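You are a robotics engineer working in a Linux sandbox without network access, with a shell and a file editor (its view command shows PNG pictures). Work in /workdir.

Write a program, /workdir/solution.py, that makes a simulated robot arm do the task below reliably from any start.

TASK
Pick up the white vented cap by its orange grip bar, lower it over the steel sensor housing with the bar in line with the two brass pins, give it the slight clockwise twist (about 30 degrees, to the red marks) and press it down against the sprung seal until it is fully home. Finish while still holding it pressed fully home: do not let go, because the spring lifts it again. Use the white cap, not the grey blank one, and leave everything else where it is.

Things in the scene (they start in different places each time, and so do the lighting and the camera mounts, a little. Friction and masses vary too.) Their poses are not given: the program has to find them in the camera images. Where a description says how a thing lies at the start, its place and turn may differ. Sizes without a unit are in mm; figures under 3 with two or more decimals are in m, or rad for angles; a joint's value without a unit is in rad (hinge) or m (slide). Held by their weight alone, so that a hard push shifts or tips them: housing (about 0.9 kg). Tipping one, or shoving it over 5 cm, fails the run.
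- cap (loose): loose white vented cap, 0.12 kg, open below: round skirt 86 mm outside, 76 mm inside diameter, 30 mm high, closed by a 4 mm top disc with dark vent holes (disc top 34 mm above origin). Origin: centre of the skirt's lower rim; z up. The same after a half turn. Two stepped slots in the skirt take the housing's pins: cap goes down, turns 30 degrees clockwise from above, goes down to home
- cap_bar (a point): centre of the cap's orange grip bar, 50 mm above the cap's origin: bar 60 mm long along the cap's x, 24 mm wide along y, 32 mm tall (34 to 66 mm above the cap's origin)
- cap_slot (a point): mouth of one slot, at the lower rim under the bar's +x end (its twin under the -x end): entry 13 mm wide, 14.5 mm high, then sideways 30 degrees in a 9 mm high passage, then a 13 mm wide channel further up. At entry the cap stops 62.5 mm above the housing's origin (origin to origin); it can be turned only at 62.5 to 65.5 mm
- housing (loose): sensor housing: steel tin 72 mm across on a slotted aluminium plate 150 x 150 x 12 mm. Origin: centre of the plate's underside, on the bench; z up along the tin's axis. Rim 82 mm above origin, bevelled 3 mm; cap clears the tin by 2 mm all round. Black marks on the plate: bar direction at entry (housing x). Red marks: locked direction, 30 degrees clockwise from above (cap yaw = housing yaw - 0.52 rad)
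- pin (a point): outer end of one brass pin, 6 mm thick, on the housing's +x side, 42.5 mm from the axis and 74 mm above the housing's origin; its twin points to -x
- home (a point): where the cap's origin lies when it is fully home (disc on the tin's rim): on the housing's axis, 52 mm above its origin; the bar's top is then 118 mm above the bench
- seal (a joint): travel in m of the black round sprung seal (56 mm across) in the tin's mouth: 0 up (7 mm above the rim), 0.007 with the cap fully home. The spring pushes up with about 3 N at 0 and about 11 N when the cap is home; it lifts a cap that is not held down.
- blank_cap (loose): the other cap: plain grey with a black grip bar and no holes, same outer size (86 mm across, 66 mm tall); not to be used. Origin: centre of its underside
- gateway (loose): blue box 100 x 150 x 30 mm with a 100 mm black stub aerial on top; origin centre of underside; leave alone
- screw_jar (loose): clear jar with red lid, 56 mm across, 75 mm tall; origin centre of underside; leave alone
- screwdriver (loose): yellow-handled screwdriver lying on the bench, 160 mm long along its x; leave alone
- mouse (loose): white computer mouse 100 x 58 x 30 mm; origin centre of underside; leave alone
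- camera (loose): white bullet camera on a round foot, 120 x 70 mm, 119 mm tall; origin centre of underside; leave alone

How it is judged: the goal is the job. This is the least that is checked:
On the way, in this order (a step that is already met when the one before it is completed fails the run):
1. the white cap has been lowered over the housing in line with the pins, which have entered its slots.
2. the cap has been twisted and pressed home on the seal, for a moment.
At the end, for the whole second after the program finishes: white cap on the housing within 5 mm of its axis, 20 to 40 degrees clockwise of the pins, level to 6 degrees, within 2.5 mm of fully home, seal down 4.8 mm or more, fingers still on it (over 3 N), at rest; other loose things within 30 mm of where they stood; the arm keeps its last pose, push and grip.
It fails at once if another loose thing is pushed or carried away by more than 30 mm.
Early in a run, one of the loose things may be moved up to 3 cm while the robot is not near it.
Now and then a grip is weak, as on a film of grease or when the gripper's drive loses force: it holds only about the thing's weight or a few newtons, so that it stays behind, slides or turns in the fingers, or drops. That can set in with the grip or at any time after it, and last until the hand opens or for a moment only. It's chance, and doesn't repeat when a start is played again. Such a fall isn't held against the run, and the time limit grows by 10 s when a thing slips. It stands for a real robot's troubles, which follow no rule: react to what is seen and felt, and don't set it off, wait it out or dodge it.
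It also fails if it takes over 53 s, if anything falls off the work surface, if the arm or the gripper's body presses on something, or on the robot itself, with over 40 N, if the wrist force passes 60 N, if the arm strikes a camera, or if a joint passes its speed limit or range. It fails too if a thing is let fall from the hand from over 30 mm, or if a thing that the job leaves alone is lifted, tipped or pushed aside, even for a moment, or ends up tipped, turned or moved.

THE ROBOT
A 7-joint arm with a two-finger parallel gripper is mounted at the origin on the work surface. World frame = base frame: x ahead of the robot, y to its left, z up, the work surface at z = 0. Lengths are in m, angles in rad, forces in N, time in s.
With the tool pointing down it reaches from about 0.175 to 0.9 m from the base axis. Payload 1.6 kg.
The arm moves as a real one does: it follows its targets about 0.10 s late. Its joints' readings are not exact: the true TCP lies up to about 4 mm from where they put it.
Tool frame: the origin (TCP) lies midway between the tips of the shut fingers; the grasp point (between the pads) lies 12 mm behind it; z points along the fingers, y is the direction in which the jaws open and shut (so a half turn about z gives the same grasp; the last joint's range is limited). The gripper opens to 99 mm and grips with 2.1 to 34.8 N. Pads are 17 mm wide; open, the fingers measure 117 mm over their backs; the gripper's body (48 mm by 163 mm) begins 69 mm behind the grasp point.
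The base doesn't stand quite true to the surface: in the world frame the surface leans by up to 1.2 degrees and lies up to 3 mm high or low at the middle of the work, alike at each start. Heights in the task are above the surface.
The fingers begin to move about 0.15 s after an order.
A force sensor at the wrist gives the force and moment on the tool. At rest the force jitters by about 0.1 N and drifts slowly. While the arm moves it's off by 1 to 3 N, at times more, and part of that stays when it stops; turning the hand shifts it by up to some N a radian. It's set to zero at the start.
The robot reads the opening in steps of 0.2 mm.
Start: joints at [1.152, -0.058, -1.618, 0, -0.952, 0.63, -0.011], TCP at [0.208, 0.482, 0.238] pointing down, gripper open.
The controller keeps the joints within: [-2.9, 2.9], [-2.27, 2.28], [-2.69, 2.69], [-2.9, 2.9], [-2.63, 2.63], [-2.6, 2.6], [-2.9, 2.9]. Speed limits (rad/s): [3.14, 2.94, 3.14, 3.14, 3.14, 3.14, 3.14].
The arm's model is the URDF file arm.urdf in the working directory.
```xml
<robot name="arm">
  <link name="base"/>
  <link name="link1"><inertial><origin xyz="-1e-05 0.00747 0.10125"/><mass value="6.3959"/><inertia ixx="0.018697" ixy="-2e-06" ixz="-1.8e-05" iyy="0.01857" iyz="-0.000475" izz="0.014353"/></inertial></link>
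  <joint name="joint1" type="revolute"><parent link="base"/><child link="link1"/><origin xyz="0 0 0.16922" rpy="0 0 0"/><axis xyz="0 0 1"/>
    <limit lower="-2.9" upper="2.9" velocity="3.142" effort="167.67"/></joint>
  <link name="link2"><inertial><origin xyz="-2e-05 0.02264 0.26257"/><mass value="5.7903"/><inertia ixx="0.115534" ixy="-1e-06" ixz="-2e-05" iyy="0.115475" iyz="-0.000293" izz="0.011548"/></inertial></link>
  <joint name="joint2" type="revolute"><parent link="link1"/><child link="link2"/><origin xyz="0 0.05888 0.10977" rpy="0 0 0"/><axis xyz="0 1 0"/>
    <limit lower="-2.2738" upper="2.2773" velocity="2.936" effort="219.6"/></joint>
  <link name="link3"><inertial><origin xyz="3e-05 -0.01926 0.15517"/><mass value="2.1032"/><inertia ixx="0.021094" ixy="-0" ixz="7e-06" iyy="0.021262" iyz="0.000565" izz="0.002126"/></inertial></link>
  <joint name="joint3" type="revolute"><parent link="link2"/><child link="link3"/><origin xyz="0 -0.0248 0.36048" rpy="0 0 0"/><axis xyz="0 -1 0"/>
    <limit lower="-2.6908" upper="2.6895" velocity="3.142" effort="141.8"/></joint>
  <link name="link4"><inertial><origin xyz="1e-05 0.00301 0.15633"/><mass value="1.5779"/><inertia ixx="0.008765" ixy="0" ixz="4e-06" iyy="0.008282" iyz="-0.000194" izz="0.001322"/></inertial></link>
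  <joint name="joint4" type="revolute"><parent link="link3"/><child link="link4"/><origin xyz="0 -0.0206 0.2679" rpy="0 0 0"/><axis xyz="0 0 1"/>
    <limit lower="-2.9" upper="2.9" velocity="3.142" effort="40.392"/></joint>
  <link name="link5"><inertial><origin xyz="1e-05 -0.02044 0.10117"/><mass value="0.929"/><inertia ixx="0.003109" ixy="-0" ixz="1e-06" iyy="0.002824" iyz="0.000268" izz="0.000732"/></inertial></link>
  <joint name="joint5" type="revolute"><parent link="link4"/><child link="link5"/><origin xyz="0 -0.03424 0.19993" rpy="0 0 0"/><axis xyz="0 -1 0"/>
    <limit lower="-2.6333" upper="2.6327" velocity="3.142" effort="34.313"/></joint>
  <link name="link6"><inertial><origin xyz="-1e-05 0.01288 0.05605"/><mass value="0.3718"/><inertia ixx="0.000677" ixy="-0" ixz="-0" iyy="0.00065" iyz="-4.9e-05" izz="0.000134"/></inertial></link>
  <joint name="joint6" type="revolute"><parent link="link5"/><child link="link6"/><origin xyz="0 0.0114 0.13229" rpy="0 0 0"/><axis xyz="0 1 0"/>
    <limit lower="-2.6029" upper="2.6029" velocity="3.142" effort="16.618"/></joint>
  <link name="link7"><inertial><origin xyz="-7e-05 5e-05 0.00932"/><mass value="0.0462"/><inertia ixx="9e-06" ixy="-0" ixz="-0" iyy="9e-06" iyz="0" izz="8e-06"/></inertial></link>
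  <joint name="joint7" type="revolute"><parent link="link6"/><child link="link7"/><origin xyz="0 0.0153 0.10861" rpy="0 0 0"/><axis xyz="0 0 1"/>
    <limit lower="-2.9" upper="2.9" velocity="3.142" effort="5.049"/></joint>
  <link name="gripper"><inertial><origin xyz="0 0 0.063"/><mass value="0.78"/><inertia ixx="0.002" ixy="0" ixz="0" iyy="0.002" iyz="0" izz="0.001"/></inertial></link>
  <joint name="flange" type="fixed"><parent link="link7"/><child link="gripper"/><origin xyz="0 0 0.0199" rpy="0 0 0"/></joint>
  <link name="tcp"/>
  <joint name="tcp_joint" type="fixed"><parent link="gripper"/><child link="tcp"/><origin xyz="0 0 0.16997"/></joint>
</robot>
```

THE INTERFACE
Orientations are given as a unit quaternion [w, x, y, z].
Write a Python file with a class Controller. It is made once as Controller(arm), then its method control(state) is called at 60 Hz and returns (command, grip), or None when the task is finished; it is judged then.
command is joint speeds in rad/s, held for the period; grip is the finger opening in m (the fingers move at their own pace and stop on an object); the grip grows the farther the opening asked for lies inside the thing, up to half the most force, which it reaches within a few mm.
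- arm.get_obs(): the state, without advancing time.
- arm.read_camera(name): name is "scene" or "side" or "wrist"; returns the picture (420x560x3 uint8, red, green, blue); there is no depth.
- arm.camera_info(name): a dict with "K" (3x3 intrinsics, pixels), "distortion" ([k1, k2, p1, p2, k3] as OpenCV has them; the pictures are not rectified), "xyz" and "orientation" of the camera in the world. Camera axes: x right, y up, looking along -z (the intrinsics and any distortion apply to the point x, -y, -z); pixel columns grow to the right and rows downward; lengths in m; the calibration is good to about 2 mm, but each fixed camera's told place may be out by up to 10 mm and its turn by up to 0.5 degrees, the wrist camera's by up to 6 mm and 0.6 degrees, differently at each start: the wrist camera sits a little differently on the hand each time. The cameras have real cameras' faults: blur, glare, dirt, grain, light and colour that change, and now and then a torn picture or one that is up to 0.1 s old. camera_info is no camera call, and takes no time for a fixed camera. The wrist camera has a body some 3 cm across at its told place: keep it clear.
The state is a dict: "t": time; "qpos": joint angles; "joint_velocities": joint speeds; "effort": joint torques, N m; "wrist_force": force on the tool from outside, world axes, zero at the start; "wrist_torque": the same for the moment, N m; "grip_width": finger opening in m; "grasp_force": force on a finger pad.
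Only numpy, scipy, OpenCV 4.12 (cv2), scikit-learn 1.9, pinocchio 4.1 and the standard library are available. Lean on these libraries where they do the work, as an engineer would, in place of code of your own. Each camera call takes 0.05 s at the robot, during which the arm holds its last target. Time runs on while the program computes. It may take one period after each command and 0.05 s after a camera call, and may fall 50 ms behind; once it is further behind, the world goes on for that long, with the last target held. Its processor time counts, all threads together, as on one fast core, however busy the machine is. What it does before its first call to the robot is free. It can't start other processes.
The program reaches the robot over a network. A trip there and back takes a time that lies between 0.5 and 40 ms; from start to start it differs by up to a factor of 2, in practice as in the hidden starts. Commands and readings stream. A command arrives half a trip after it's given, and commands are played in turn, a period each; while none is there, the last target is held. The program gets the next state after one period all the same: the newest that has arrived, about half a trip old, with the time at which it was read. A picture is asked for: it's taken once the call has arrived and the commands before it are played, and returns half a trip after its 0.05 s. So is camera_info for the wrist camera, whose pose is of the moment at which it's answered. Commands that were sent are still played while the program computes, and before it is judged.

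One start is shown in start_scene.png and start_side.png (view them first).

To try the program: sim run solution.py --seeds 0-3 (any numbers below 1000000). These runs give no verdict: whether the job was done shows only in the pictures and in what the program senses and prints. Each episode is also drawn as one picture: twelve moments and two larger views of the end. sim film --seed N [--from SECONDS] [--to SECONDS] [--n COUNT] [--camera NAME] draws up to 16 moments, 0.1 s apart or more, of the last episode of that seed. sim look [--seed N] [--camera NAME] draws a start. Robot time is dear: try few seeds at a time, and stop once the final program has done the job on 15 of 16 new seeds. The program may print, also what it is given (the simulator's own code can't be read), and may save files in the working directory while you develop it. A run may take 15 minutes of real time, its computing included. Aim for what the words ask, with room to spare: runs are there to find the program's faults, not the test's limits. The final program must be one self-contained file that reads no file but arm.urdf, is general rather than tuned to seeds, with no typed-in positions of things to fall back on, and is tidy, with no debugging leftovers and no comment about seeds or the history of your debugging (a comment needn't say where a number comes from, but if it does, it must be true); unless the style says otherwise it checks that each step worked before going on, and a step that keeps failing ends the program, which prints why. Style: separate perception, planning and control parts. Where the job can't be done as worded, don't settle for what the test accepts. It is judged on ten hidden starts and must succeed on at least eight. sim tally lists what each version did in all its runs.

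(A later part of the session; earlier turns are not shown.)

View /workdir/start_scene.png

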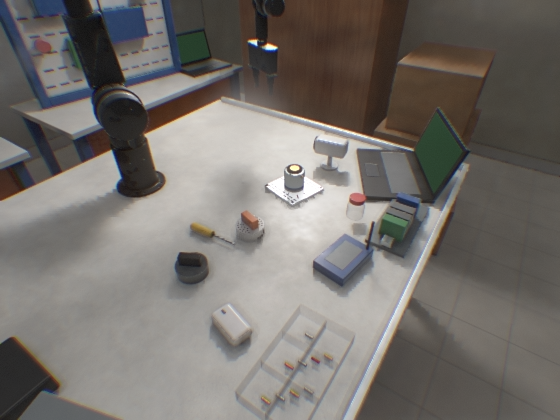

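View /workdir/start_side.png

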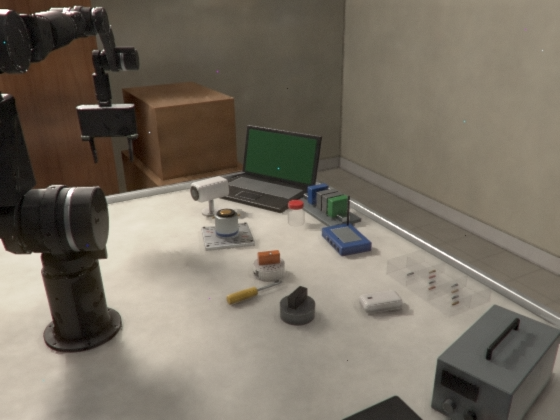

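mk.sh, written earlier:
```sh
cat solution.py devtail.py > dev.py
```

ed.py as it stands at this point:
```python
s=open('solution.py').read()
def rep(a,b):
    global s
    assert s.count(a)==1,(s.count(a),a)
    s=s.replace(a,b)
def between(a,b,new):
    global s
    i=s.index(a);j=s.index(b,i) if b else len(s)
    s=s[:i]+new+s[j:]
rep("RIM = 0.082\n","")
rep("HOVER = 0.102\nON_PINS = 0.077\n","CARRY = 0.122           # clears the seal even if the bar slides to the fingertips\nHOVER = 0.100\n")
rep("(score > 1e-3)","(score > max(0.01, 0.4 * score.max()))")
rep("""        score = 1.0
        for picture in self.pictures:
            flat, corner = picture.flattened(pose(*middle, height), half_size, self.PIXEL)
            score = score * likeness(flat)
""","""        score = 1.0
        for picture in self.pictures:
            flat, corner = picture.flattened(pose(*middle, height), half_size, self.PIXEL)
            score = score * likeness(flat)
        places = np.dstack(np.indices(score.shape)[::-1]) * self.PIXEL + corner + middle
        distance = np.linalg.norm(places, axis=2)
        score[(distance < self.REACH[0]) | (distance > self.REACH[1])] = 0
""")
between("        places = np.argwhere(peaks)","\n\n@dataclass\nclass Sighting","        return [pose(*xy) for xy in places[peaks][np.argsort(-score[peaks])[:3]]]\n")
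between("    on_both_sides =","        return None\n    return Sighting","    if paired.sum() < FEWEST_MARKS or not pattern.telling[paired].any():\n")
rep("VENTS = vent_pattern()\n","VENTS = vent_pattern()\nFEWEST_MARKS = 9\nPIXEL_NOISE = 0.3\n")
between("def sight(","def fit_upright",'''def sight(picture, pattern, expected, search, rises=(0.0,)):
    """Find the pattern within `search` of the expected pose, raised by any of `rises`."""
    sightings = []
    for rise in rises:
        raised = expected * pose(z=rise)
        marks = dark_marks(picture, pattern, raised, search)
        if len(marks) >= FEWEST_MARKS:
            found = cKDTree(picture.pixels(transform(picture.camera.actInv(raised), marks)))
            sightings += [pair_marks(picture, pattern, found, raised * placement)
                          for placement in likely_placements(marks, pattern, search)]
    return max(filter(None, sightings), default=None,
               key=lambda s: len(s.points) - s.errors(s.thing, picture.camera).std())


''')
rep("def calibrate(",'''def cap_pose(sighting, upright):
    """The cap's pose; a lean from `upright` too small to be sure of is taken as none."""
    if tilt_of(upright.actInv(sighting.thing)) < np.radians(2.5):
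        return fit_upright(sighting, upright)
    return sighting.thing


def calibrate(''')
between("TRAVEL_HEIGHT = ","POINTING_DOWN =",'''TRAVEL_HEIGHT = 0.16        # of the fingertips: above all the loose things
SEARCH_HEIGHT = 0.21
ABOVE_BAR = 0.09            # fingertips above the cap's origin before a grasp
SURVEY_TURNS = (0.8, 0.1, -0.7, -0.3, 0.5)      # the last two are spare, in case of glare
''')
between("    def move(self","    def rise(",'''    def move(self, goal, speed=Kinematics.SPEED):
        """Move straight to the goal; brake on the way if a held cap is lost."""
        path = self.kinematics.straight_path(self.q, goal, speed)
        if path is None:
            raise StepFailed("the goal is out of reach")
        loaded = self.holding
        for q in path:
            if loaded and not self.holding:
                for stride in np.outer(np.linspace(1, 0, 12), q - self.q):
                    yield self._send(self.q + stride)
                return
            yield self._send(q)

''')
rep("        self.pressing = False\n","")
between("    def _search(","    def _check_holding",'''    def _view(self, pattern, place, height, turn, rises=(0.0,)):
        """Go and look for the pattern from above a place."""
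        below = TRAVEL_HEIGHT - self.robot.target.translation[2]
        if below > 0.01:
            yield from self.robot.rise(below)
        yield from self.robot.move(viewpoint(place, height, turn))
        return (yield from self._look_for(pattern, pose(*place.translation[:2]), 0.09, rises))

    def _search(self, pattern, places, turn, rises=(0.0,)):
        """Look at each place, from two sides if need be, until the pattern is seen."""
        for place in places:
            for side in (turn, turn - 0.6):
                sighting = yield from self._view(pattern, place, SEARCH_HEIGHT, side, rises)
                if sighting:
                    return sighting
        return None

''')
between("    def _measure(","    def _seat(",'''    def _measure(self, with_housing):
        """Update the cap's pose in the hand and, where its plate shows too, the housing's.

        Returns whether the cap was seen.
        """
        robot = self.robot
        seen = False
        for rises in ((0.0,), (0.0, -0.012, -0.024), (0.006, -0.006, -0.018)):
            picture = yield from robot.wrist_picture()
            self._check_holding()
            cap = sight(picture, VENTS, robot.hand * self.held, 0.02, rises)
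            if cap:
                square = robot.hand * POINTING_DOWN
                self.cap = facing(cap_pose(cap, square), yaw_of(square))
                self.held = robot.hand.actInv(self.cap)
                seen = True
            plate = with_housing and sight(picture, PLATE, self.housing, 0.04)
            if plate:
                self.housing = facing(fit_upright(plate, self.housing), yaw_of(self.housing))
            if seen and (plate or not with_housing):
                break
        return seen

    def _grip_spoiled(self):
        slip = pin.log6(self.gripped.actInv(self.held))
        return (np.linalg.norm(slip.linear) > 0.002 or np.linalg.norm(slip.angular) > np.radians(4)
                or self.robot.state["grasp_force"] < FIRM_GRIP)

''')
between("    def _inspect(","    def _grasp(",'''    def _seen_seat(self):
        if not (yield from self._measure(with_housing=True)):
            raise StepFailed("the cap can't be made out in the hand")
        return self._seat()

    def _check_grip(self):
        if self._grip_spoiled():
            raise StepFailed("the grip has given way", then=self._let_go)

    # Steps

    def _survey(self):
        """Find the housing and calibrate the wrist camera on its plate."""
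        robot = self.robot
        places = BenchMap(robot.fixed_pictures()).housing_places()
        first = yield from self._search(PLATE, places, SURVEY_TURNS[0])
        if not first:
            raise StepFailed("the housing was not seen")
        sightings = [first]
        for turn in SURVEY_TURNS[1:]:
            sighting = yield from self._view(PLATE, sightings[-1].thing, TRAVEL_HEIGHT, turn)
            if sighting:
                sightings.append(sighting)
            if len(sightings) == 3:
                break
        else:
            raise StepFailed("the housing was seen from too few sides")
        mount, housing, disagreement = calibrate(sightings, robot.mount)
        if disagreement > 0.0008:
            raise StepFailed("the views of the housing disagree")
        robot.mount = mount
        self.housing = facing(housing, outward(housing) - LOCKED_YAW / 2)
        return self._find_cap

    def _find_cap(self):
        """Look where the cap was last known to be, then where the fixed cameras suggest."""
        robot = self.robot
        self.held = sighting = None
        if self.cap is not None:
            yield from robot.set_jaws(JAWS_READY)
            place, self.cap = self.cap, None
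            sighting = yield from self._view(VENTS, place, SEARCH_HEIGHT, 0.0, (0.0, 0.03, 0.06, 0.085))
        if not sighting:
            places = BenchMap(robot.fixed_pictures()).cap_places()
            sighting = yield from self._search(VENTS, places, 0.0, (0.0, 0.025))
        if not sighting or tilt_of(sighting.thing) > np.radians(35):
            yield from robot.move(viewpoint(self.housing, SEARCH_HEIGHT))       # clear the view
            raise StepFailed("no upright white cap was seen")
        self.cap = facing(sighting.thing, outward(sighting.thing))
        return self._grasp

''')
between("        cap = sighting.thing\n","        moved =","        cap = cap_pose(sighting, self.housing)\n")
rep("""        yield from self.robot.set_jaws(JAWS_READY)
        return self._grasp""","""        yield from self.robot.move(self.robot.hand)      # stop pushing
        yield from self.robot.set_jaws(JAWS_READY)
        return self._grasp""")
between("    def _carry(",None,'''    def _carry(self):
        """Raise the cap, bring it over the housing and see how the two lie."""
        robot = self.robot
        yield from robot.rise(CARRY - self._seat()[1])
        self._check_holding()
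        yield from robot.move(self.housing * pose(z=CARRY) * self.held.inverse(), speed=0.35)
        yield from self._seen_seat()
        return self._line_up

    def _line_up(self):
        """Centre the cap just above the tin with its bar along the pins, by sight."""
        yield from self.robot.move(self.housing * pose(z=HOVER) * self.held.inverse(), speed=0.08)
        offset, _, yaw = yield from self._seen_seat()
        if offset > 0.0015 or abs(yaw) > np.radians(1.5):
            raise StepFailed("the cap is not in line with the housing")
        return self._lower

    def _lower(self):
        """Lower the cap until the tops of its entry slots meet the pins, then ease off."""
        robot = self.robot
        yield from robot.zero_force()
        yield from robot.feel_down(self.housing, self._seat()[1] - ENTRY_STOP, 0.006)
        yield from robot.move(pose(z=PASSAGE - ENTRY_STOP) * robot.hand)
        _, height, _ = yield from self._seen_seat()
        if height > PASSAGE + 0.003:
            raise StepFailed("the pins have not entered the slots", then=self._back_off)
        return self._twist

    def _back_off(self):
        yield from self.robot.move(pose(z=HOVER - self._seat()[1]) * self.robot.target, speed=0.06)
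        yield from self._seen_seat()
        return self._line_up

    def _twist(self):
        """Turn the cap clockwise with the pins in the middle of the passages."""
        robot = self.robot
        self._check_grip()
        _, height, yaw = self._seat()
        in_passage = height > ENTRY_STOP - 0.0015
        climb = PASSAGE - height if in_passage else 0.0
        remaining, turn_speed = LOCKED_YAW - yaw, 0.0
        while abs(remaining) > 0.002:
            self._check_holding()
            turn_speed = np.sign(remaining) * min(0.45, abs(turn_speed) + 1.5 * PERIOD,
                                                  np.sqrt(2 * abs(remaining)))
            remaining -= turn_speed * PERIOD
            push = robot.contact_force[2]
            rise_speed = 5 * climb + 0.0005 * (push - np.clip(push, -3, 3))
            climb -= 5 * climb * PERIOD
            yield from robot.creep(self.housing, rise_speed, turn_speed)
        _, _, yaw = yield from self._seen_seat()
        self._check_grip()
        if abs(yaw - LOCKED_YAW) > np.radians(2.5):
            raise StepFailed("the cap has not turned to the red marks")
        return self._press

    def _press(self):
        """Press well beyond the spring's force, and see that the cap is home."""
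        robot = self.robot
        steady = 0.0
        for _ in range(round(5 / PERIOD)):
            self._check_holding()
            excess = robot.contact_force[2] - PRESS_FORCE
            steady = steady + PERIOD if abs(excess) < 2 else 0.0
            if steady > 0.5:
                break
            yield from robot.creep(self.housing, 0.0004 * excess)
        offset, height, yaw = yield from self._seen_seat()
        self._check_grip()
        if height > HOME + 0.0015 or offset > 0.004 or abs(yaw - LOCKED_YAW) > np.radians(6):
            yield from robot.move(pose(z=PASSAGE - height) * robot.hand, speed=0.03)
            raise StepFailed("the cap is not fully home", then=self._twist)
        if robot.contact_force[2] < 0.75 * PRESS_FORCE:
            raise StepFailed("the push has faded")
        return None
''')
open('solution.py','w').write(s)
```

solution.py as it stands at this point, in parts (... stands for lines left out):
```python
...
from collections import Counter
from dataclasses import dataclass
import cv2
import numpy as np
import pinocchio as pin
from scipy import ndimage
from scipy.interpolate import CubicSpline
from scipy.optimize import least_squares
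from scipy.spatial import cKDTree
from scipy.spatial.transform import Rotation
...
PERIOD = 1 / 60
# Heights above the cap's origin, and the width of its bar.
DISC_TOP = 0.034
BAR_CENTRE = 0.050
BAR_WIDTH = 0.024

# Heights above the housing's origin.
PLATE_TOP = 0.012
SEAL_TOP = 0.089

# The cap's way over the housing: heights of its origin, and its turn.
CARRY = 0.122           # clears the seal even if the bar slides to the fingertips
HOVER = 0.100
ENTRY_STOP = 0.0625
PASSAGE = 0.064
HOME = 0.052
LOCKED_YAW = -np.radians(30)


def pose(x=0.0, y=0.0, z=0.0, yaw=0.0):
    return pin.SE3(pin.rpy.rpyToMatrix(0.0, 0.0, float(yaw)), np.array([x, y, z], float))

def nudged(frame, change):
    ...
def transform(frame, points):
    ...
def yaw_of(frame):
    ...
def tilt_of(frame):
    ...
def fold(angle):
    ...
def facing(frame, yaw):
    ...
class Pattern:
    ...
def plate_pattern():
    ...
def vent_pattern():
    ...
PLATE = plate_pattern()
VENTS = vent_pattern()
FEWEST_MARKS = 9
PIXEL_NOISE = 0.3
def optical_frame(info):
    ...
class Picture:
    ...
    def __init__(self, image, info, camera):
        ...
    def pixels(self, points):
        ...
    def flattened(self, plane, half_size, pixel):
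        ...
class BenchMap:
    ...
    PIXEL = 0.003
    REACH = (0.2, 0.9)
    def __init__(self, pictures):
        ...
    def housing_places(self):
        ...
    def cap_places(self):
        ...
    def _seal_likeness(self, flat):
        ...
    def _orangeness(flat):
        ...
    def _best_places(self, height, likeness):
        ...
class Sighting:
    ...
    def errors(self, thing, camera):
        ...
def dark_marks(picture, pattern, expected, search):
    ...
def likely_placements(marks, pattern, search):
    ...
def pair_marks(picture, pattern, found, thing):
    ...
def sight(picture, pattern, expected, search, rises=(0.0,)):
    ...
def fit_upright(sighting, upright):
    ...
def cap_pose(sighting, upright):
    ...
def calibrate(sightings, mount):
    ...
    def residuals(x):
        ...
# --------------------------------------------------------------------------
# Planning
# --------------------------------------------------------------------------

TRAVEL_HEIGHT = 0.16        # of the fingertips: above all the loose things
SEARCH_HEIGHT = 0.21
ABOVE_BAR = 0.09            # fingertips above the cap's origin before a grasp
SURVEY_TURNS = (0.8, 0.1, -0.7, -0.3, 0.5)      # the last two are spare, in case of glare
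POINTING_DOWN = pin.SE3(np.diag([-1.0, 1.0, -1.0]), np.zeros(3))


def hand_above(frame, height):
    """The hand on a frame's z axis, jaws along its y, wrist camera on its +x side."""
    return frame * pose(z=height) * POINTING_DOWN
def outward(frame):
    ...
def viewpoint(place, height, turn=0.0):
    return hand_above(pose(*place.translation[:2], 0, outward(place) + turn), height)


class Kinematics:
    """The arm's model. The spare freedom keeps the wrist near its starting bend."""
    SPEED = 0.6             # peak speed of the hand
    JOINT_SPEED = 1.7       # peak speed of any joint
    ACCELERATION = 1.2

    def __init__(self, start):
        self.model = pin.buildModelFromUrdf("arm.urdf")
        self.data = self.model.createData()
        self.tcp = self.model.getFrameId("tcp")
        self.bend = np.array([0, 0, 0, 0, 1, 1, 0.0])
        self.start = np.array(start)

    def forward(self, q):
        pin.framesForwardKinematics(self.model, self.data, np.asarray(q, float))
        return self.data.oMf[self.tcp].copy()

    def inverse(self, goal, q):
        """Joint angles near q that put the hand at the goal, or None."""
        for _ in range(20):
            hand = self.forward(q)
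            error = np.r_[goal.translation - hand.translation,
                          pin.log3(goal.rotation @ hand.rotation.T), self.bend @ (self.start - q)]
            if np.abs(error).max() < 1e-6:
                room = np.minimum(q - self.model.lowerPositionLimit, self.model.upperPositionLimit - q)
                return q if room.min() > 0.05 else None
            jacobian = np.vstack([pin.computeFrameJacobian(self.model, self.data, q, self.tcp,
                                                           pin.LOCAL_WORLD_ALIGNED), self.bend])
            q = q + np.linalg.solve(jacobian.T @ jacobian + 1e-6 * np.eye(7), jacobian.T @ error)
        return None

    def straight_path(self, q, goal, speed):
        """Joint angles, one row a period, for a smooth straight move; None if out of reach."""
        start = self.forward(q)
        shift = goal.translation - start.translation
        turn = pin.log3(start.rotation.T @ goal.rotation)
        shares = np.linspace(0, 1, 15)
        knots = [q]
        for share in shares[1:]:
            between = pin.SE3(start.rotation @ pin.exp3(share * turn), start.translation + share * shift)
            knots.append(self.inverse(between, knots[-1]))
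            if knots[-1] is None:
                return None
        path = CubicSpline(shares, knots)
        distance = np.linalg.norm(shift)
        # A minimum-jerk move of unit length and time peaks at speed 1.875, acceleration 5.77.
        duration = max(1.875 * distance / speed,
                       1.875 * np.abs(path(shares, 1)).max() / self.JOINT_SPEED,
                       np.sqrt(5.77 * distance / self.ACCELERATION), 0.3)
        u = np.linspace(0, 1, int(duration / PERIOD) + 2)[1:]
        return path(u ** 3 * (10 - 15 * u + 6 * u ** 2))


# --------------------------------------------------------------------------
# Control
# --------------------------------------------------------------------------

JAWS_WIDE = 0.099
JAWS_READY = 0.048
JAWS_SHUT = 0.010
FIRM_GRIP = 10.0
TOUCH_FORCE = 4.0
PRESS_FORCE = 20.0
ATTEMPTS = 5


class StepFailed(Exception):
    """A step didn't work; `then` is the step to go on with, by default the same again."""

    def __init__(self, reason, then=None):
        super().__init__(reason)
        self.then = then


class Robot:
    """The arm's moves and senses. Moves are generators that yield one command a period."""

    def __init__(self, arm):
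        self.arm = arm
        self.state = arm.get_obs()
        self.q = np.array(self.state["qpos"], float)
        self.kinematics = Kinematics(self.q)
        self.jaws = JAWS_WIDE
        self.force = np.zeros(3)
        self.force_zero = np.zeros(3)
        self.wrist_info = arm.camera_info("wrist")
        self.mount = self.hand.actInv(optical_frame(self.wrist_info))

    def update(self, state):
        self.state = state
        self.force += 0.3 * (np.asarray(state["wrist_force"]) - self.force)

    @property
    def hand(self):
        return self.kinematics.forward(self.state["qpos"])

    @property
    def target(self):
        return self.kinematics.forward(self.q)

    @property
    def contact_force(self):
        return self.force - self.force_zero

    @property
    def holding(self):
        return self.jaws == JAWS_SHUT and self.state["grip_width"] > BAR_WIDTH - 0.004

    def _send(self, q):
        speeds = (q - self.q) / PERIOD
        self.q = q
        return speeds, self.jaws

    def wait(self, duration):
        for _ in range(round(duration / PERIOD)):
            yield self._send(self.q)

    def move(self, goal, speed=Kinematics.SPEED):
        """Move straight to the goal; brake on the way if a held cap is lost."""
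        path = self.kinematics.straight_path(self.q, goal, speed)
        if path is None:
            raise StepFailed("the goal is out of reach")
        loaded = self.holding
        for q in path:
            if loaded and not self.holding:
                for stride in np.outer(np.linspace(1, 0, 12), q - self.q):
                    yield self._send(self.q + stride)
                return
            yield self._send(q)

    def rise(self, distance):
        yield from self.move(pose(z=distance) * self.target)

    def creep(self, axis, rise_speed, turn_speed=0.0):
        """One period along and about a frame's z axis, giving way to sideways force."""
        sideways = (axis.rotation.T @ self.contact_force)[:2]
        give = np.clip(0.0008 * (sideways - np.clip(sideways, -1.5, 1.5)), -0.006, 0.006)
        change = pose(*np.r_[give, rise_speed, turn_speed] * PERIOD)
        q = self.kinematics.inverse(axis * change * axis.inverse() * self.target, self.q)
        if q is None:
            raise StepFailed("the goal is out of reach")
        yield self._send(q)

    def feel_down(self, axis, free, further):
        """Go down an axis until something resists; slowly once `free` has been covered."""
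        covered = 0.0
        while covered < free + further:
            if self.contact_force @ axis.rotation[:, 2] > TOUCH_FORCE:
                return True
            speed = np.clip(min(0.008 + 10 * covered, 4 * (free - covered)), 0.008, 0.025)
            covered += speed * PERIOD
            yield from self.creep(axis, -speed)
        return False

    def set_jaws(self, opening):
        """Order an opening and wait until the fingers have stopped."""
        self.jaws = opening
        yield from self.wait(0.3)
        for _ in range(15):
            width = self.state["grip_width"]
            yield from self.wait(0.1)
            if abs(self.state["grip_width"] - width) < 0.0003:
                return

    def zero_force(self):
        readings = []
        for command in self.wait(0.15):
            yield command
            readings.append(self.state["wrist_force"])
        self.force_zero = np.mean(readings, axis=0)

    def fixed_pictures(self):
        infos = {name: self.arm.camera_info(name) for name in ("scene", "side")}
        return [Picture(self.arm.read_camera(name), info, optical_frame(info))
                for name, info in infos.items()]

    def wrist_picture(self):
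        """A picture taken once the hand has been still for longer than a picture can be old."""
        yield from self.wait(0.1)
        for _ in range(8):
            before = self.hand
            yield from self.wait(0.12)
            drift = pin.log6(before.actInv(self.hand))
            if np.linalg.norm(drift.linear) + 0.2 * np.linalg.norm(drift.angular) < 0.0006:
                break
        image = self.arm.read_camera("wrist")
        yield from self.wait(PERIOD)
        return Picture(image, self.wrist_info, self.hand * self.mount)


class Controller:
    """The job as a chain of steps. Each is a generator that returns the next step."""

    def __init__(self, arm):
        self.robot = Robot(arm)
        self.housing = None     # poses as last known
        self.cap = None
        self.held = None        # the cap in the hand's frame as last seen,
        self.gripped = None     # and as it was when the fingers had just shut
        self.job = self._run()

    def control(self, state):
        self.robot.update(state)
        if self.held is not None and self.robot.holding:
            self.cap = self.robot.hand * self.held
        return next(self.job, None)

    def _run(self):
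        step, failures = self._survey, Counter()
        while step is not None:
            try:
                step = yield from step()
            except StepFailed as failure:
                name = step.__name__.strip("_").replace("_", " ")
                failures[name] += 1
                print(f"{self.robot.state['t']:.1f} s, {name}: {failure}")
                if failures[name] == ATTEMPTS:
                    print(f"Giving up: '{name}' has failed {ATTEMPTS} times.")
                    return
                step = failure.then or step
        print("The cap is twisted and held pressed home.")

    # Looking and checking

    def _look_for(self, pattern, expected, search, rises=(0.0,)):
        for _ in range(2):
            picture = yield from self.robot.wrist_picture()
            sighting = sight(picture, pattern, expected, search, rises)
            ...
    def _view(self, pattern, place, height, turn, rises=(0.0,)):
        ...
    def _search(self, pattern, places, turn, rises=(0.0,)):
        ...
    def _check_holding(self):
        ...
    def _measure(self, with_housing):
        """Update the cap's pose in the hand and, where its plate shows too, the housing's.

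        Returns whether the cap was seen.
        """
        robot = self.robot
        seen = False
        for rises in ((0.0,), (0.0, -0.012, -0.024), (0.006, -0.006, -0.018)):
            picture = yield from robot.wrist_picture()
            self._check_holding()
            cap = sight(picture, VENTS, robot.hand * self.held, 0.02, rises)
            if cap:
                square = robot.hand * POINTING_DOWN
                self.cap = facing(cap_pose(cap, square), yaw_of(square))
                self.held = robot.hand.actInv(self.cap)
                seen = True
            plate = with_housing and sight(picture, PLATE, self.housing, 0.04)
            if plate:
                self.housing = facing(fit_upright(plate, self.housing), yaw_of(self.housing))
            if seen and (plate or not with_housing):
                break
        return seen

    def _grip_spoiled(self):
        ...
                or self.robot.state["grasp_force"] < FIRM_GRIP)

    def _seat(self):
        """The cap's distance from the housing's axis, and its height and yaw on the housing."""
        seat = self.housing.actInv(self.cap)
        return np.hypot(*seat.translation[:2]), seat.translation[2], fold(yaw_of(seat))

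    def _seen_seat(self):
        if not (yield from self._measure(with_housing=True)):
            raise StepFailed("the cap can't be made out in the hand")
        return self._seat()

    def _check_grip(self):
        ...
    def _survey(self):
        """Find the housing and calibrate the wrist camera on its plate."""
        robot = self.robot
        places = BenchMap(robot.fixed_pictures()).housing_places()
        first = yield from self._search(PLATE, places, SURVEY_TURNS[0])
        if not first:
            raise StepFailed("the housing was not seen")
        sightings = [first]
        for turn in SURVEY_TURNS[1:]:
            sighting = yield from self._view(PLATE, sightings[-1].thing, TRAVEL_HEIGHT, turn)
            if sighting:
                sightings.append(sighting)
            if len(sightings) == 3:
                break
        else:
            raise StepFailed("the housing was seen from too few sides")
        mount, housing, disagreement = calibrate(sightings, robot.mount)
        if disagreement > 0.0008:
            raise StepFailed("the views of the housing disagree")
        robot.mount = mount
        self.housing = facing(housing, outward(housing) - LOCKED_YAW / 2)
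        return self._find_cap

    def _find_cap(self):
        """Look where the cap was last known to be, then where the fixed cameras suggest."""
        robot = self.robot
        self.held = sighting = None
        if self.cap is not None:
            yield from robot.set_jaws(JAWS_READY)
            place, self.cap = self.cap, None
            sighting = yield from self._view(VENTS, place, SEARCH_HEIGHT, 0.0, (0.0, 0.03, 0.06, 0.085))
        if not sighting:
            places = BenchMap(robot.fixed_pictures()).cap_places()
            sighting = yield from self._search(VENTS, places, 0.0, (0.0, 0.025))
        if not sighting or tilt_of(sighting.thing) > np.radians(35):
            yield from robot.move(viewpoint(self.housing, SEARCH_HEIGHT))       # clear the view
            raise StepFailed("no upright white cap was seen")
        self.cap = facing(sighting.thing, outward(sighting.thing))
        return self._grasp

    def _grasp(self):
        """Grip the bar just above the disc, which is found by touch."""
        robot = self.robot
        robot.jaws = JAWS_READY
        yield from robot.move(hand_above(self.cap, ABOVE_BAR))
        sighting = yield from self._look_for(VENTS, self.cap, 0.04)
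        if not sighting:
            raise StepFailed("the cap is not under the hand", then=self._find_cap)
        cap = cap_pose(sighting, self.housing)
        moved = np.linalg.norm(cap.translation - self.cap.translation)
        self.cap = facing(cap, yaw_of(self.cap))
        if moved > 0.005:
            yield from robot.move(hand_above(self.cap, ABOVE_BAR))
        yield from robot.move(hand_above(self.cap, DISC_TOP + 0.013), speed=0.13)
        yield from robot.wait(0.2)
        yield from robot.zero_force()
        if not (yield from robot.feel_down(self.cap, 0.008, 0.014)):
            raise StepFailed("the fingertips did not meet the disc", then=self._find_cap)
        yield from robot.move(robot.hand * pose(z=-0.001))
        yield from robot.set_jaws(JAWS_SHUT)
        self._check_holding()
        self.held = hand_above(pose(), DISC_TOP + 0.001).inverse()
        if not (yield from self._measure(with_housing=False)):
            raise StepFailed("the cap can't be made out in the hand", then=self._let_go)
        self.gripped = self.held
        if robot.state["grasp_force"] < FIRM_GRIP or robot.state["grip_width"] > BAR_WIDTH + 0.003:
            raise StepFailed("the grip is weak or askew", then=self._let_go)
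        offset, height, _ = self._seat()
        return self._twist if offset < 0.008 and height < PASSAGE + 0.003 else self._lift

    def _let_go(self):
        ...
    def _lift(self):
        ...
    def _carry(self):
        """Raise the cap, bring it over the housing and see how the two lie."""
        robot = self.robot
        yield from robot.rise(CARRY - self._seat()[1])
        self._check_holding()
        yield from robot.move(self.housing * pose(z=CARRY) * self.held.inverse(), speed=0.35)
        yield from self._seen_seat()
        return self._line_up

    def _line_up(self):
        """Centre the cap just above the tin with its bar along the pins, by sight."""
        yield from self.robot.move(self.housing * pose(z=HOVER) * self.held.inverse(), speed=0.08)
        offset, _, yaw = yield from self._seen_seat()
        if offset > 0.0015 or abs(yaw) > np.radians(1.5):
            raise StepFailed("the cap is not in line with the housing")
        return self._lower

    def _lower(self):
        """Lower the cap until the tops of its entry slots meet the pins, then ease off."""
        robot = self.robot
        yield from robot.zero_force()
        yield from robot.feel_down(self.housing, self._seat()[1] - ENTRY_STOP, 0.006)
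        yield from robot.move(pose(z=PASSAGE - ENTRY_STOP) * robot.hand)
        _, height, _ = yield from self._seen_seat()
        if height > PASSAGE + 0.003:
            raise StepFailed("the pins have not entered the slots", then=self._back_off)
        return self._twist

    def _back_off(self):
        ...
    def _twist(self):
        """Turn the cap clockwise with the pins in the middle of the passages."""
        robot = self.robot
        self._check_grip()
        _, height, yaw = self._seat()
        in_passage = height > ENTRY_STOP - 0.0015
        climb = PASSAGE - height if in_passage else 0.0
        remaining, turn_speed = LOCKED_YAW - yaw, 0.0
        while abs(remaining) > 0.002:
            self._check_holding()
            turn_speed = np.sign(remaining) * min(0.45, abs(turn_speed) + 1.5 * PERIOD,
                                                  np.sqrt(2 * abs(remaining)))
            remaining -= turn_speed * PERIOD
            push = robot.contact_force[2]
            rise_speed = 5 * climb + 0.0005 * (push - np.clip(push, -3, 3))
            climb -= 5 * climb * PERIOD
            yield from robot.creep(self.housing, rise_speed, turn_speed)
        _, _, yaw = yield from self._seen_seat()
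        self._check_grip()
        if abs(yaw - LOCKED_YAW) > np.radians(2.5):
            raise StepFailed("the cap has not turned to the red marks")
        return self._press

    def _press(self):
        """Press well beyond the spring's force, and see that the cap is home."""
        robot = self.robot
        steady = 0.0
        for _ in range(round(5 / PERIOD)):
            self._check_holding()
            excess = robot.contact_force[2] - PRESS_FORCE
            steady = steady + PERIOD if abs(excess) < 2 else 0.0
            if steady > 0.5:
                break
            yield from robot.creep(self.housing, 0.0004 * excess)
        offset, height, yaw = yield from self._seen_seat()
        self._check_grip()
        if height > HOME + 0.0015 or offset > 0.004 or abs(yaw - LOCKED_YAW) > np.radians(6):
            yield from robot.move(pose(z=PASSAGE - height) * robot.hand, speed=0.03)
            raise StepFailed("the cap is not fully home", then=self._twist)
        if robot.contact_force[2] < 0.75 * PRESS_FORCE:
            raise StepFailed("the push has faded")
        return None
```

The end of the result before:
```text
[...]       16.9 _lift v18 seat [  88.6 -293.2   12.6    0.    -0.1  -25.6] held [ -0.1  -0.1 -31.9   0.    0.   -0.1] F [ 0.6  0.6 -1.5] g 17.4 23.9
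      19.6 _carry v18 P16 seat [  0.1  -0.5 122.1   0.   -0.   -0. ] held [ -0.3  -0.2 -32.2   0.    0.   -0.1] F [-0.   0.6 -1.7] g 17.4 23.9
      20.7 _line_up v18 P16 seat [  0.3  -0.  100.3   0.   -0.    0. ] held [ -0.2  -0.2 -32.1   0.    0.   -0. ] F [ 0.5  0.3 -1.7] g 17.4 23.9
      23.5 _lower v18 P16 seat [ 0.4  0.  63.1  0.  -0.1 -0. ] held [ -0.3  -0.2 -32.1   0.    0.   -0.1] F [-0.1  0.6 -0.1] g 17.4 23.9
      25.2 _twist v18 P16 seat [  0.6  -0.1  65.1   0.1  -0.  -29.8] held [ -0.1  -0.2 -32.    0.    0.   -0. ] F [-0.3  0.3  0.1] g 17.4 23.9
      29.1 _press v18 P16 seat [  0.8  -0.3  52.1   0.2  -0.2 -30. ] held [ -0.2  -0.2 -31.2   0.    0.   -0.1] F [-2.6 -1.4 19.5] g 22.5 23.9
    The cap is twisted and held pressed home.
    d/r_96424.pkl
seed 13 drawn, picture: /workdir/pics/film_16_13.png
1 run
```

```bash
cd /workdir; head -9 ed.py > ed2.py; cat >> ed2.py <<'E'
rep("(0.8, 0.1, -0.7, -0.3, 0.5)      # the last two are spare, in case of glare","(0.8, 0.1, -0.7, 0.6, -0.2)      # views of the housing; the last two are spare")
between("        sightings = [first]\n","    def _find_cap",'''        sightings = [first]
        for turn in SURVEY_TURNS[1:]:
            sighting = yield from self._view(PLATE, sightings[-1].thing, TRAVEL_HEIGHT, turn)
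            if not sighting:
                continue
            sightings.append(sighting)
            if len(sightings) >= 3:
                mount, housing, disagreement = calibrate(sightings[-3:], robot.mount)
                if disagreement < 0.0008:
                    robot.mount = mount
                    self.housing = facing(housing, outward(housing) - LOCKED_YAW / 2)
                    return self._find_cap
        raise StepFailed("no three views of the housing agree")

''')
rep("""        return self._twist if offset < 0.008 and height < PASSAGE + 0.003 else self._lift
""",'''        return self._level if offset < 0.012 and height < RIM else self._lift

    def _level(self):
        """Straighten a cap that was gripped where it sat, perhaps cocked, on the tin."""
        _, height, yaw = yield from self._seen_seat()
        self._check_grip()
        yield from self._bring_cap(max(height, PASSAGE), yaw, speed=0.02)
        _, height, _ = yield from self._seen_seat()
        if not self._is_level():
            raise StepFailed("the cap is cocked on the tin")
        return self._twist if height < ENTERED else self._back_off
''')
rep("SEAL_TOP = 0.089\n","RIM = 0.082\nSEAL_TOP = 0.089\n")
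rep("ENTRY_STOP = 0.0625\nPASSAGE = 0.064\n","ENTERED = 0.067         # below this the pins are deep in the slots\nPASSAGE = 0.064\nENTRY_STOP = 0.0625\n")
rep("if height > PASSAGE + 0.003:","if height > ENTERED:")
rep("    def _seen_seat(self):",'''    def _is_level(self):
        return tilt_of(self.housing.actInv(self.cap)) < np.radians(4)

    def _seen_seat(self):''')
rep("    # Steps\n",'''    def _bring_cap(self, height, yaw, speed):
        """Move the held cap, level, to a height and yaw on the housing's axis."""
        yield from self.robot.move(self.housing * pose(z=height, yaw=yaw) * self.held.inverse(), speed)

    # Steps
''')
rep("robot.move(self.housing * pose(z=CARRY) * self.held.inverse(), speed=0.35)","self._bring_cap(CARRY, 0.0, speed=0.35)")
rep("self.robot.move(self.housing * pose(z=HOVER) * self.held.inverse(), speed=0.08)","self._bring_cap(HOVER, 0.0, speed=0.08)")
rep("""        yield from self.robot.move(self.housing * pose(z=height, yaw=yaw) * self.held.inverse(), speed)
""","""        goal = self.housing * pose(z=height, yaw=yaw)
        if height < CARRY:      # never a half turn on or just above the tin
            goal = facing(goal, yaw_of(self.cap))
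        yield from self.robot.move(goal * self.held.inverse(), speed)
""")
between("        _, height, yaw = self._seat()\n        in_passage","        remaining, turn","""        _, _, yaw = self._seat()
        yield from self._bring_cap(PASSAGE, yaw, speed=0.03)
""")
between("            rise_speed = 5 * climb","        _, _, yaw = yield","            yield from robot.creep(self.housing, 0.0005 * (push - np.clip(push, -3, 3)), turn_speed)\n")
between("        if height > HOME + 0.0015",'            raise StepFailed("the cap is not fully',"""        if (height > HOME + 0.0015 or offset > 0.004 or abs(yaw - LOCKED_YAW) > np.radians(6)
                or not self._is_level()):
""")
rep("    # Looking and checking","    # Looks, checks and moves that the steps share")
open('solution.py','w').write(s)
E
python ed2.py && sh mk.sh
inj(){ (cat dev.py; echo "STEP,AT,DUR,W='$1',$2,$3,$4"; cat inj.py) > fault.py; sim run fault.py --seeds $5; }
inj _line_up 0.1 0.3 0.027 11; inj _carry 2.05 0.3 0.027 10
```

```text
seed 11: ran (33.43 s, 0.22 s of it while the program computed)
  peaks (forces smoothed over 0.04 s; joint_speed as a share of its limit): {'wrist_N': 18.66, 'joint_speed': 0.52}
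  printed:
      11.5 _grasp P22 P20 P23 cal[-0.2 -4.  -3.5  0.3 -0.4 -0.1] H[463.6 199.6  -2.2   0.   -0.3 -26.2] 0.06 v28 v26 v19 seat [ 189.5 -501.1   -1.8   -0.    -0.1   -1.1] held [  0.2   0.1 -34.1   0.    0.   -0. ] F [ 0.1  0.2 -1.9] g 17.4 23.9
      12.5 _lift v19 seat [ 189.6 -501.1   10.2   -0.    -0.1   -1.1] held [  0.2   0.1 -34.2   0.    0.   -0. ] F [ 0.2  0.2 -1.5] g 17.4 23.9
      16.4 _carry v20 P16 seat [  0.2  -0.3 122.5   0.   -0.   -0. ] held [  0.1   0.  -34.4   0.    0.   -0.1] F [ 0.3  0.4 -1.8] g 17.4 23.9
    17.3 s, line up: the cap is not in the fingers
      25.0 _grasp v28 v25 v19 seat [  0.7  -0.6  66.6 -18.2  -0.5  -1.7] held [ -0.9  -0.1 -34.    0.    0.   -0.2] F [-0.7  0.5  1.2] g 17.3 23.9
      25.3 _level v19 P18 seat [  0.1   0.2  65.2 -18.2  -0.5  -1.8] held [ -0.9  -0.1 -34.    0.    0.   -0.3] F [-0.5 -0.4  1.3] g 17.3 23.9
      26.8 _level v19 P16 seat [ 0.4  0.1 65.6 -0.   0.  -1.7] held [ -0.9  -0.1 -34.    0.    0.   -0.3] F [-0.2 -0.3 -1.7] g 17.3 23.9
      28.8 _twist v19 P16 seat [  0.3   0.1  64.3   0.   -0.  -29.8] held [ -0.9  -0.1 -34.    0.    0.   -0.3] F [-0.3  0.  -1.6] g 17.3 23.9
      32.0 _press v19 P17 seat [  0.3   0.1  51.8   0.3  -0.  -29.8] held [ -0.8  -0.1 -33.9   0.    0.   -0.3] F [-2.8 -1.4 18.8] g 17.4 23.9
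    The cap is twisted and held pressed home.
    d/r_68215.pkl
seed 11 drawn, picture: /workdir/pics/film_17_11.png
1 run
seed 10: ran (40.25 s, 0.17 s of it while the program computed)
  peaks (forces smoothed over 0.04 s; joint_speed as a share of its limit): {'wrist_N': 17.73, 'joint_speed': 0.53}
  printed:
      14.4 _grasp P20 P22 P24 cal[ -5.2 -12.8  -5.1   0.3   0.6  -0.1] H[546.1 252.4  -3.8  -0.3  -0.1 -18.9] 3.38 P19 cal[-0.7 -5.5  1.1 -0.1  0.4 -0.7] H[535.1 249.5  -7.   -0.3   0.2 -18.4] 8.05 P22 cal[ 4.2 -4.3 -3.7 -0.   0.1 -0. ] H[531.9 250.1  -2.2  -0.2   0.  -19.1] 0.27 v28 v27 v19 seat [ 214.2 -378.9   -1.3   -0.    -0.    44.5] held [  0.3  -0.1 -34.6  -0.    0.    0.1] F [ 0.2  0.3 -1.4] g 17.4 23.9
      15.3 _lift v18 seat [ 214.3 -379.    10.8   -0.1   -0.    44.7] held [  0.3  -0.2 -34.7   0.   -0.    0.3] F [ 0.3  0.1 -1.6] g 17.4 23.9
    18.7 s, carry: the cap is not in the fingers
      25.5 _grasp v23 v26 v18 seat [ 47.4 -99.2   6.9   7.3  -7.6  52.9] held [  0.2  -0.2 -34.4   0.   -0.    0.3] F [ 0.4  0.1 -1.2] g 17.4 23.9
      26.4 _lift v19 seat [ 47.8 -99.4  19.1   7.3  -7.6  52.9] held [  0.3  -0.2 -34.3   0.   -0.    0.3] F [ 0.6 -0.  -1.4] g 17.4 23.9
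      29.2 _carry v17 P16 seat [  0.1  -0.5 122.3   0.   -0.    0. ] held [  0.3  -0.3 -34.5  -0.   -0.    0.3] F [ 0.4 -0.  -1.7] g 17.4 23.9
      30.2 _line_up v17 P16 seat [ -0.1   0.  100.3   0.   -0.   -0. ] held [  0.3  -0.3 -34.5  -0.   -0.    0.2] F [ 0.3  0.  -1.1] g 17.4 23.9
      33.0 _lower v17 P17 seat [ 0.1  0.4 63.4  0.1 -0.1 -0.1] held [  0.3  -0.2 -34.6  -0.   -0.    0.2] F [-0.2  0.1  0.3] g 17.4 23.9
      35.2 _twist v16 P17 seat [  0.2   0.4  64.4   0.   -0.  -29.9] held [  0.4  -0.3 -34.4  -0.   -0.    0.2] F [-0.1  0.2  0.3] g 17.4 23.9
      38.9 _press v16 P19 seat [  0.3   0.5  52.1   0.3  -0.1 -30. ] held [  0.5  -0.2 -34.3   0.   -0.    0.3] F [-2.7 -1.5 18.5] g 17.4 23.9
    The cap is twisted and held pressed home.
    d/r_77304.pkl
seed 10 drawn, picture: /workdir/pics/film_18_10.png
1 run
```

```bash
cd /workdir; head -9 ed.py > ed3.py; cat >> ed3.py <<'E'
rep("""        self._check_holding()
        yield from self._bring_cap(CARRY""","""        if np.cos(yaw_of(self.cap) - yaw_of(self.housing)) < -0.5:
            # A large turn goes by way of the middle of the last joint's range.
            midway = pose(*self.cap.translation[:2], CARRY, outward(self.cap))
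            yield from robot.move(midway * self.held.inverse())
        self._check_holding()
        yield from self._bring_cap(CARRY""")
rep("""        print("The cap is twisted and held pressed home.")
""","""        offset, height, yaw = self._seat()
        print(f"Holding the cap home with {self.robot.contact_force[2]:.0f} N: "
              f"{1000 * (height - HOME):+.1f} mm in height, {1000 * offset:.1f} mm off the axis, "
              f"{-np.degrees(yaw):.1f} degrees clockwise.")
""")
open('solution.py','w').write(s)
E
python ed3.py && sh mk.sh; sed -n '/^class Controller/,$p' solution.py; awk 'length>105' solution.py; sim run solution.py --seeds 100-105
```

```text
class Controller:
    """The job as a chain of steps. Each is a generator that returns the next step."""

    def __init__(self, arm):
        self.robot = Robot(arm)
        self.housing = None     # poses as last known
        self.cap = None
        self.held = None        # the cap in the hand's frame as last seen,
        self.gripped = None     # and as it was when the fingers had just shut
        self.job = self._run()

    def control(self, state):
        self.robot.update(state)
        if self.held is not None and self.robot.holding:
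            self.cap = self.robot.hand * self.held
        return next(self.job, None)

    def _run(self):
        step, failures = self._survey, Counter()
        while step is not None:
            try:
                step = yield from step()
            except StepFailed as failure:
                name = step.__name__.strip("_").replace("_", " ")
                failures[name] += 1
                print(f"{self.robot.state['t']:.1f} s, {name}: {failure}")
                if failures[name] == ATTEMPTS:
                    print(f"Giving up: '{name}' has failed {ATTEMPTS} times.")
                    return
                step = failure.then or step
        offset, height, yaw = self._seat()
        print(f"Holding the cap home with {self.robot.contact_force[2]:.0f} N: "
              f"{1000 * (height - HOME):+.1f} mm in height, {1000 * offset:.1f} mm off the axis, "
              f"{-np.degrees(yaw):.1f} degrees clockwise.")

    # Looks, checks and moves that the steps share

    def _look_for(self, pattern, expected, search, rises=(0.0,)):
        for _ in range(2):
            picture = yield from self.robot.wrist_picture()
            sighting = sight(picture, pattern, expected, search, rises)
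            if sighting:
                return sighting
        return None

    def _view(self, pattern, place, height, turn, rises=(0.0,)):
        """Go and look for the pattern from above a place."""
        below = TRAVEL_HEIGHT - self.robot.target.translation[2]
        if below > 0.01:
            yield from self.robot.rise(below)
        yield from self.robot.move(viewpoint(place, height, turn))
        return (yield from self._look_for(pattern, pose(*place.translation[:2]), 0.09, rises))

    def _search(self, pattern, places, turn, rises=(0.0,)):
        """Look at each place, from two sides if need be, until the pattern is seen."""
        for place in places:
            for side in (turn, turn - 0.6):
                sighting = yield from self._view(pattern, place, SEARCH_HEIGHT, side, rises)
                if sighting:
                    return sighting
        return None

    def _check_holding(self):
        if not self.robot.holding:
            raise StepFailed("the cap is not in the fingers", then=self._find_cap)

    def _measure(self, with_housing):
        """Update the cap's pose in the hand and, where its plate shows too, the housing's.

        Returns whether the cap was seen.
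        """
        robot = self.robot
        seen = False
        for rises in ((0.0,), (0.0, -0.012, -0.024), (0.006, -0.006, -0.018)):
            picture = yield from robot.wrist_picture()
            self._check_holding()
            cap = sight(picture, VENTS, robot.hand * self.held, 0.02, rises)
            if cap:
                square = robot.hand * POINTING_DOWN
                self.cap = facing(cap_pose(cap, square), yaw_of(square))
                self.held = robot.hand.actInv(self.cap)
                seen = True
            plate = with_housing and sight(picture, PLATE, self.housing, 0.04)
            if plate:
                self.housing = facing(fit_upright(plate, self.housing), yaw_of(self.housing))
            if seen and (plate or not with_housing):
                break
        return seen

    def _grip_spoiled(self):
        slip = pin.log6(self.gripped.actInv(self.held))
        return (np.linalg.norm(slip.linear) > 0.002 or np.linalg.norm(slip.angular) > np.radians(4)
                or self.robot.state["grasp_force"] < FIRM_GRIP)

    def _seat(self):
        """The cap's distance from the housing's axis, and its height and yaw on the housing."""
        seat = self.housing.actInv(self.cap)
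        return np.hypot(*seat.translation[:2]), seat.translation[2], fold(yaw_of(seat))

    def _is_level(self):
        return tilt_of(self.housing.actInv(self.cap)) < np.radians(4)

    def _seen_seat(self):
        if not (yield from self._measure(with_housing=True)):
            raise StepFailed("the cap can't be made out in the hand")
        return self._seat()

    def _check_grip(self):
        if self._grip_spoiled():
            raise StepFailed("the grip has given way", then=self._let_go)

    def _bring_cap(self, height, yaw, speed):
        """Move the held cap, level, to a height and yaw on the housing's axis."""
        goal = self.housing * pose(z=height, yaw=yaw)
        if height < CARRY:      # never a half turn on or just above the tin
            goal = facing(goal, yaw_of(self.cap))
        yield from self.robot.move(goal * self.held.inverse(), speed)

    # Steps

    def _survey(self):
        """Find the housing and calibrate the wrist camera on its plate."""
        robot = self.robot
        places = BenchMap(robot.fixed_pictures()).housing_places()
        first = yield from self._search(PLATE, places, SURVEY_TURNS[0])
        if not first:
            raise StepFailed("the housing was not seen")
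        sightings = [first]
        for turn in SURVEY_TURNS[1:]:
            sighting = yield from self._view(PLATE, sightings[-1].thing, TRAVEL_HEIGHT, turn)
            if not sighting:
                continue
            sightings.append(sighting)
            if len(sightings) >= 3:
                mount, housing, disagreement = calibrate(sightings[-3:], robot.mount)
                if disagreement < 0.0008:
                    robot.mount = mount
                    self.housing = facing(housing, outward(housing) - LOCKED_YAW / 2)
                    return self._find_cap
        raise StepFailed("no three views of the housing agree")

    def _find_cap(self):
        """Look where the cap was last known to be, then where the fixed cameras suggest."""
        robot = self.robot
        self.held = sighting = None
        if self.cap is not None:
            yield from robot.set_jaws(JAWS_READY)
            place, self.cap = self.cap, None
            sighting = yield from self._view(VENTS, place, SEARCH_HEIGHT, 0.0, (0.0, 0.03, 0.06, 0.085))
        if not sighting:
            places = BenchMap(robot.fixed_pictures()).cap_places()
            sighting = yield from self._search(VENTS, places, 0.0, (0.0, 0.025))
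        if not sighting or tilt_of(sighting.thing) > np.radians(35):
            yield from robot.move(viewpoint(self.housing, SEARCH_HEIGHT))       # clear the view
            raise StepFailed("no upright white cap was seen")
        self.cap = facing(sighting.thing, outward(sighting.thing))
        return self._grasp

    def _grasp(self):
        """Grip the bar just above the disc, which is found by touch."""
        robot = self.robot
        robot.jaws = JAWS_READY
        yield from robot.move(hand_above(self.cap, ABOVE_BAR))
        sighting = yield from self._look_for(VENTS, self.cap, 0.04)
        if not sighting:
            raise StepFailed("the cap is not under the hand", then=self._find_cap)
        cap = cap_pose(sighting, self.housing)
        moved = np.linalg.norm(cap.translation - self.cap.translation)
        self.cap = facing(cap, yaw_of(self.cap))
        if moved > 0.005:
            yield from robot.move(hand_above(self.cap, ABOVE_BAR))
        yield from robot.move(hand_above(self.cap, DISC_TOP + 0.013), speed=0.13)
        yield from robot.wait(0.2)
        yield from robot.zero_force()
        if not (yield from robot.feel_down(self.cap, 0.008, 0.014)):
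            raise StepFailed("the fingertips did not meet the disc", then=self._find_cap)
        yield from robot.move(robot.hand * pose(z=-0.001))
        yield from robot.set_jaws(JAWS_SHUT)
        self._check_holding()
        self.held = hand_above(pose(), DISC_TOP + 0.001).inverse()
        if not (yield from self._measure(with_housing=False)):
            raise StepFailed("the cap can't be made out in the hand", then=self._let_go)
        self.gripped = self.held
        if robot.state["grasp_force"] < FIRM_GRIP or robot.state["grip_width"] > BAR_WIDTH + 0.003:
            raise StepFailed("the grip is weak or askew", then=self._let_go)
        offset, height, _ = self._seat()
        return self._level if offset < 0.012 and height < RIM else self._lift

    def _level(self):
        """Straighten a cap that was gripped where it sat, perhaps cocked, on the tin."""
        _, height, yaw = yield from self._seen_seat()
        self._check_grip()
        yield from self._bring_cap(max(height, PASSAGE), yaw, speed=0.02)
        _, height, _ = yield from self._seen_seat()
        if not self._is_level():
            raise StepFailed("the cap is cocked on the tin")
        return self._twist if height < ENTERED else self._back_off

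    def _let_go(self):
        """Release the cap where it is supported, to grip it afresh."""
        self.held = None
        yield from self.robot.move(self.robot.hand)      # stop pushing
        yield from self.robot.set_jaws(JAWS_READY)
        return self._grasp

    def _lift(self):
        """Lift the cap a little and see that it has come along."""
        robot = self.robot
        standing = self.cap
        yield from robot.rise(0.012)
        seen = yield from self._measure(with_housing=False)
        if not seen or self._grip_spoiled():
            yield from robot.rise(min(0.001 + standing.translation[2] - self.cap.translation[2], 0))
            raise StepFailed("the grip has given way", then=self._let_go)
        return self._carry

    def _carry(self):
        """Raise the cap, bring it over the housing and see how the two lie."""
        robot = self.robot
        yield from robot.rise(CARRY - self._seat()[1])
        if np.cos(yaw_of(self.cap) - yaw_of(self.housing)) < -0.5:
            # A large turn goes by way of the middle of the last joint's range.
            midway = pose(*self.cap.translation[:2], CARRY, outward(self.cap))
            yield from robot.move(midway * self.held.inverse())
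        self._check_holding()
        yield from self._bring_cap(CARRY, 0.0, speed=0.35)
        yield from self._seen_seat()
        return self._line_up

    def _line_up(self):
        """Centre the cap just above the tin with its bar along the pins, by sight."""
        yield from self._bring_cap(HOVER, 0.0, speed=0.08)
        offset, _, yaw = yield from self._seen_seat()
        if offset > 0.0015 or abs(yaw) > np.radians(1.5):
            raise StepFailed("the cap is not in line with the housing")
        return self._lower

    def _lower(self):
        """Lower the cap until the tops of its entry slots meet the pins, then ease off."""
        robot = self.robot
        yield from robot.zero_force()
        yield from robot.feel_down(self.housing, self._seat()[1] - ENTRY_STOP, 0.006)
        yield from robot.move(pose(z=PASSAGE - ENTRY_STOP) * robot.hand)
        _, height, _ = yield from self._seen_seat()
        if height > ENTERED:
            raise StepFailed("the pins have not entered the slots", then=self._back_off)
        return self._twist

    def _back_off(self):
        yield from self.robot.move(pose(z=HOVER - self._seat()[1]) * self.robot.target, speed=0.06)
        yield from self._seen_seat()
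        return self._line_up

    def _twist(self):
        """Turn the cap clockwise with the pins in the middle of the passages."""
        robot = self.robot
        self._check_grip()
        _, _, yaw = self._seat()
        yield from self._bring_cap(PASSAGE, yaw, speed=0.03)
        remaining, turn_speed = LOCKED_YAW - yaw, 0.0
        while abs(remaining) > 0.002:
            self._check_holding()
            turn_speed = np.sign(remaining) * min(0.45, abs(turn_speed) + 1.5 * PERIOD,
                                                  np.sqrt(2 * abs(remaining)))
            remaining -= turn_speed * PERIOD
            push = robot.contact_force[2]
            yield from robot.creep(self.housing, 0.0005 * (push - np.clip(push, -3, 3)), turn_speed)
        _, _, yaw = yield from self._seen_seat()
        self._check_grip()
        if abs(yaw - LOCKED_YAW) > np.radians(2.5):
            raise StepFailed("the cap has not turned to the red marks")
        return self._press

    def _press(self):
        """Press well beyond the spring's force, and see that the cap is home."""
        robot = self.robot
        steady = 0.0
        for _ in range(round(5 / PERIOD)):
            self._check_holding()
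            excess = robot.contact_force[2] - PRESS_FORCE
            steady = steady + PERIOD if abs(excess) < 2 else 0.0
            if steady > 0.5:
                break
            yield from robot.creep(self.housing, 0.0004 * excess)
        offset, height, yaw = yield from self._seen_seat()
        self._check_grip()
        if (height > HOME + 0.0015 or offset > 0.004 or abs(yaw - LOCKED_YAW) > np.radians(6)
                or not self._is_level()):
            raise StepFailed("the cap is not fully home", then=self._twist)
        if robot.contact_force[2] < 0.75 * PRESS_FORCE:
            raise StepFailed("the push has faded")
        return None
seed 100: ran (27.12 s)
  peaks (forces smoothed over 0.04 s; joint_speed as a share of its limit): {'wrist_N': 18.4, 'joint_speed': 0.52}
  printed:
    Holding the cap home with 19 N: +0.1 mm in height, 0.5 mm off the axis, 30.1 degrees clockwise.
seed 101: ran (33.02 s, 0.12 s of it while the program computed)
  peaks (forces smoothed over 0.04 s; joint_speed as a share of its limit): {'wrist_N': 17.6, 'joint_speed': 0.52}
  printed:
    12.8 s, lift: the grip has given way
    Holding the cap home with 19 N: -0.4 mm in height, 0.7 mm off the axis, 30.0 degrees clockwise.
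seed 102: ran (25.97 s, 0.05 s of it while the program computed)
  peaks (forces smoothed over 0.04 s; joint_speed as a share of its limit): {'wrist_N': 18.6, 'joint_speed': 0.52}
  printed:
    Holding the cap home with 19 N: -0.1 mm in height, 0.6 mm off the axis, 30.1 degrees clockwise.
seed 103: ran (52.91 s)
  peaks (forces smoothed over 0.04 s; joint_speed as a share of its limit): {'wrist_N': 17.38, 'joint_speed': 0.53}
  printed:
    13.3 s, survey: the housing was not seen
    31.2 s, lift: the grip has given way
    Holding the cap home with 19 N: -0.2 mm in height, 0.7 mm off the axis, 30.2 degrees clockwise.
seed 104: ran (28.64 s, 0.12 s of it while the program computed)
  peaks (forces smoothed over 0.04 s; joint_speed as a share of its limit): {'wrist_N': 18.48, 'joint_speed': 0.53}
  printed:
    Holding the cap home with 19 N: -0.2 mm in height, 0.3 mm off the axis, 30.1 degrees clockwise.
seed 105: ran (25.76 s)
  peaks (forces smoothed over 0.04 s; joint_speed as a share of its limit): {'wrist_N': 17.55, 'joint_speed': 0.52}
  printed:
    Holding the cap home with 19 N: -0.0 mm in height, 0.6 mm off the axis, 29.9 degrees clockwise.
seed 100 drawn, picture: /workdir/pics/film_24_100.png
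seed 101 drawn, picture: /workdir/pics/film_24_101.png
seed 102 drawn, picture: /workdir/pics/film_24_102.png
seed 103 drawn, picture: /workdir/pics/film_24_103.png
seed 104 drawn, picture: /workdir/pics/film_24_104.png
seed 105 drawn, picture: /workdir/pics/film_24_105.png
6 run
```

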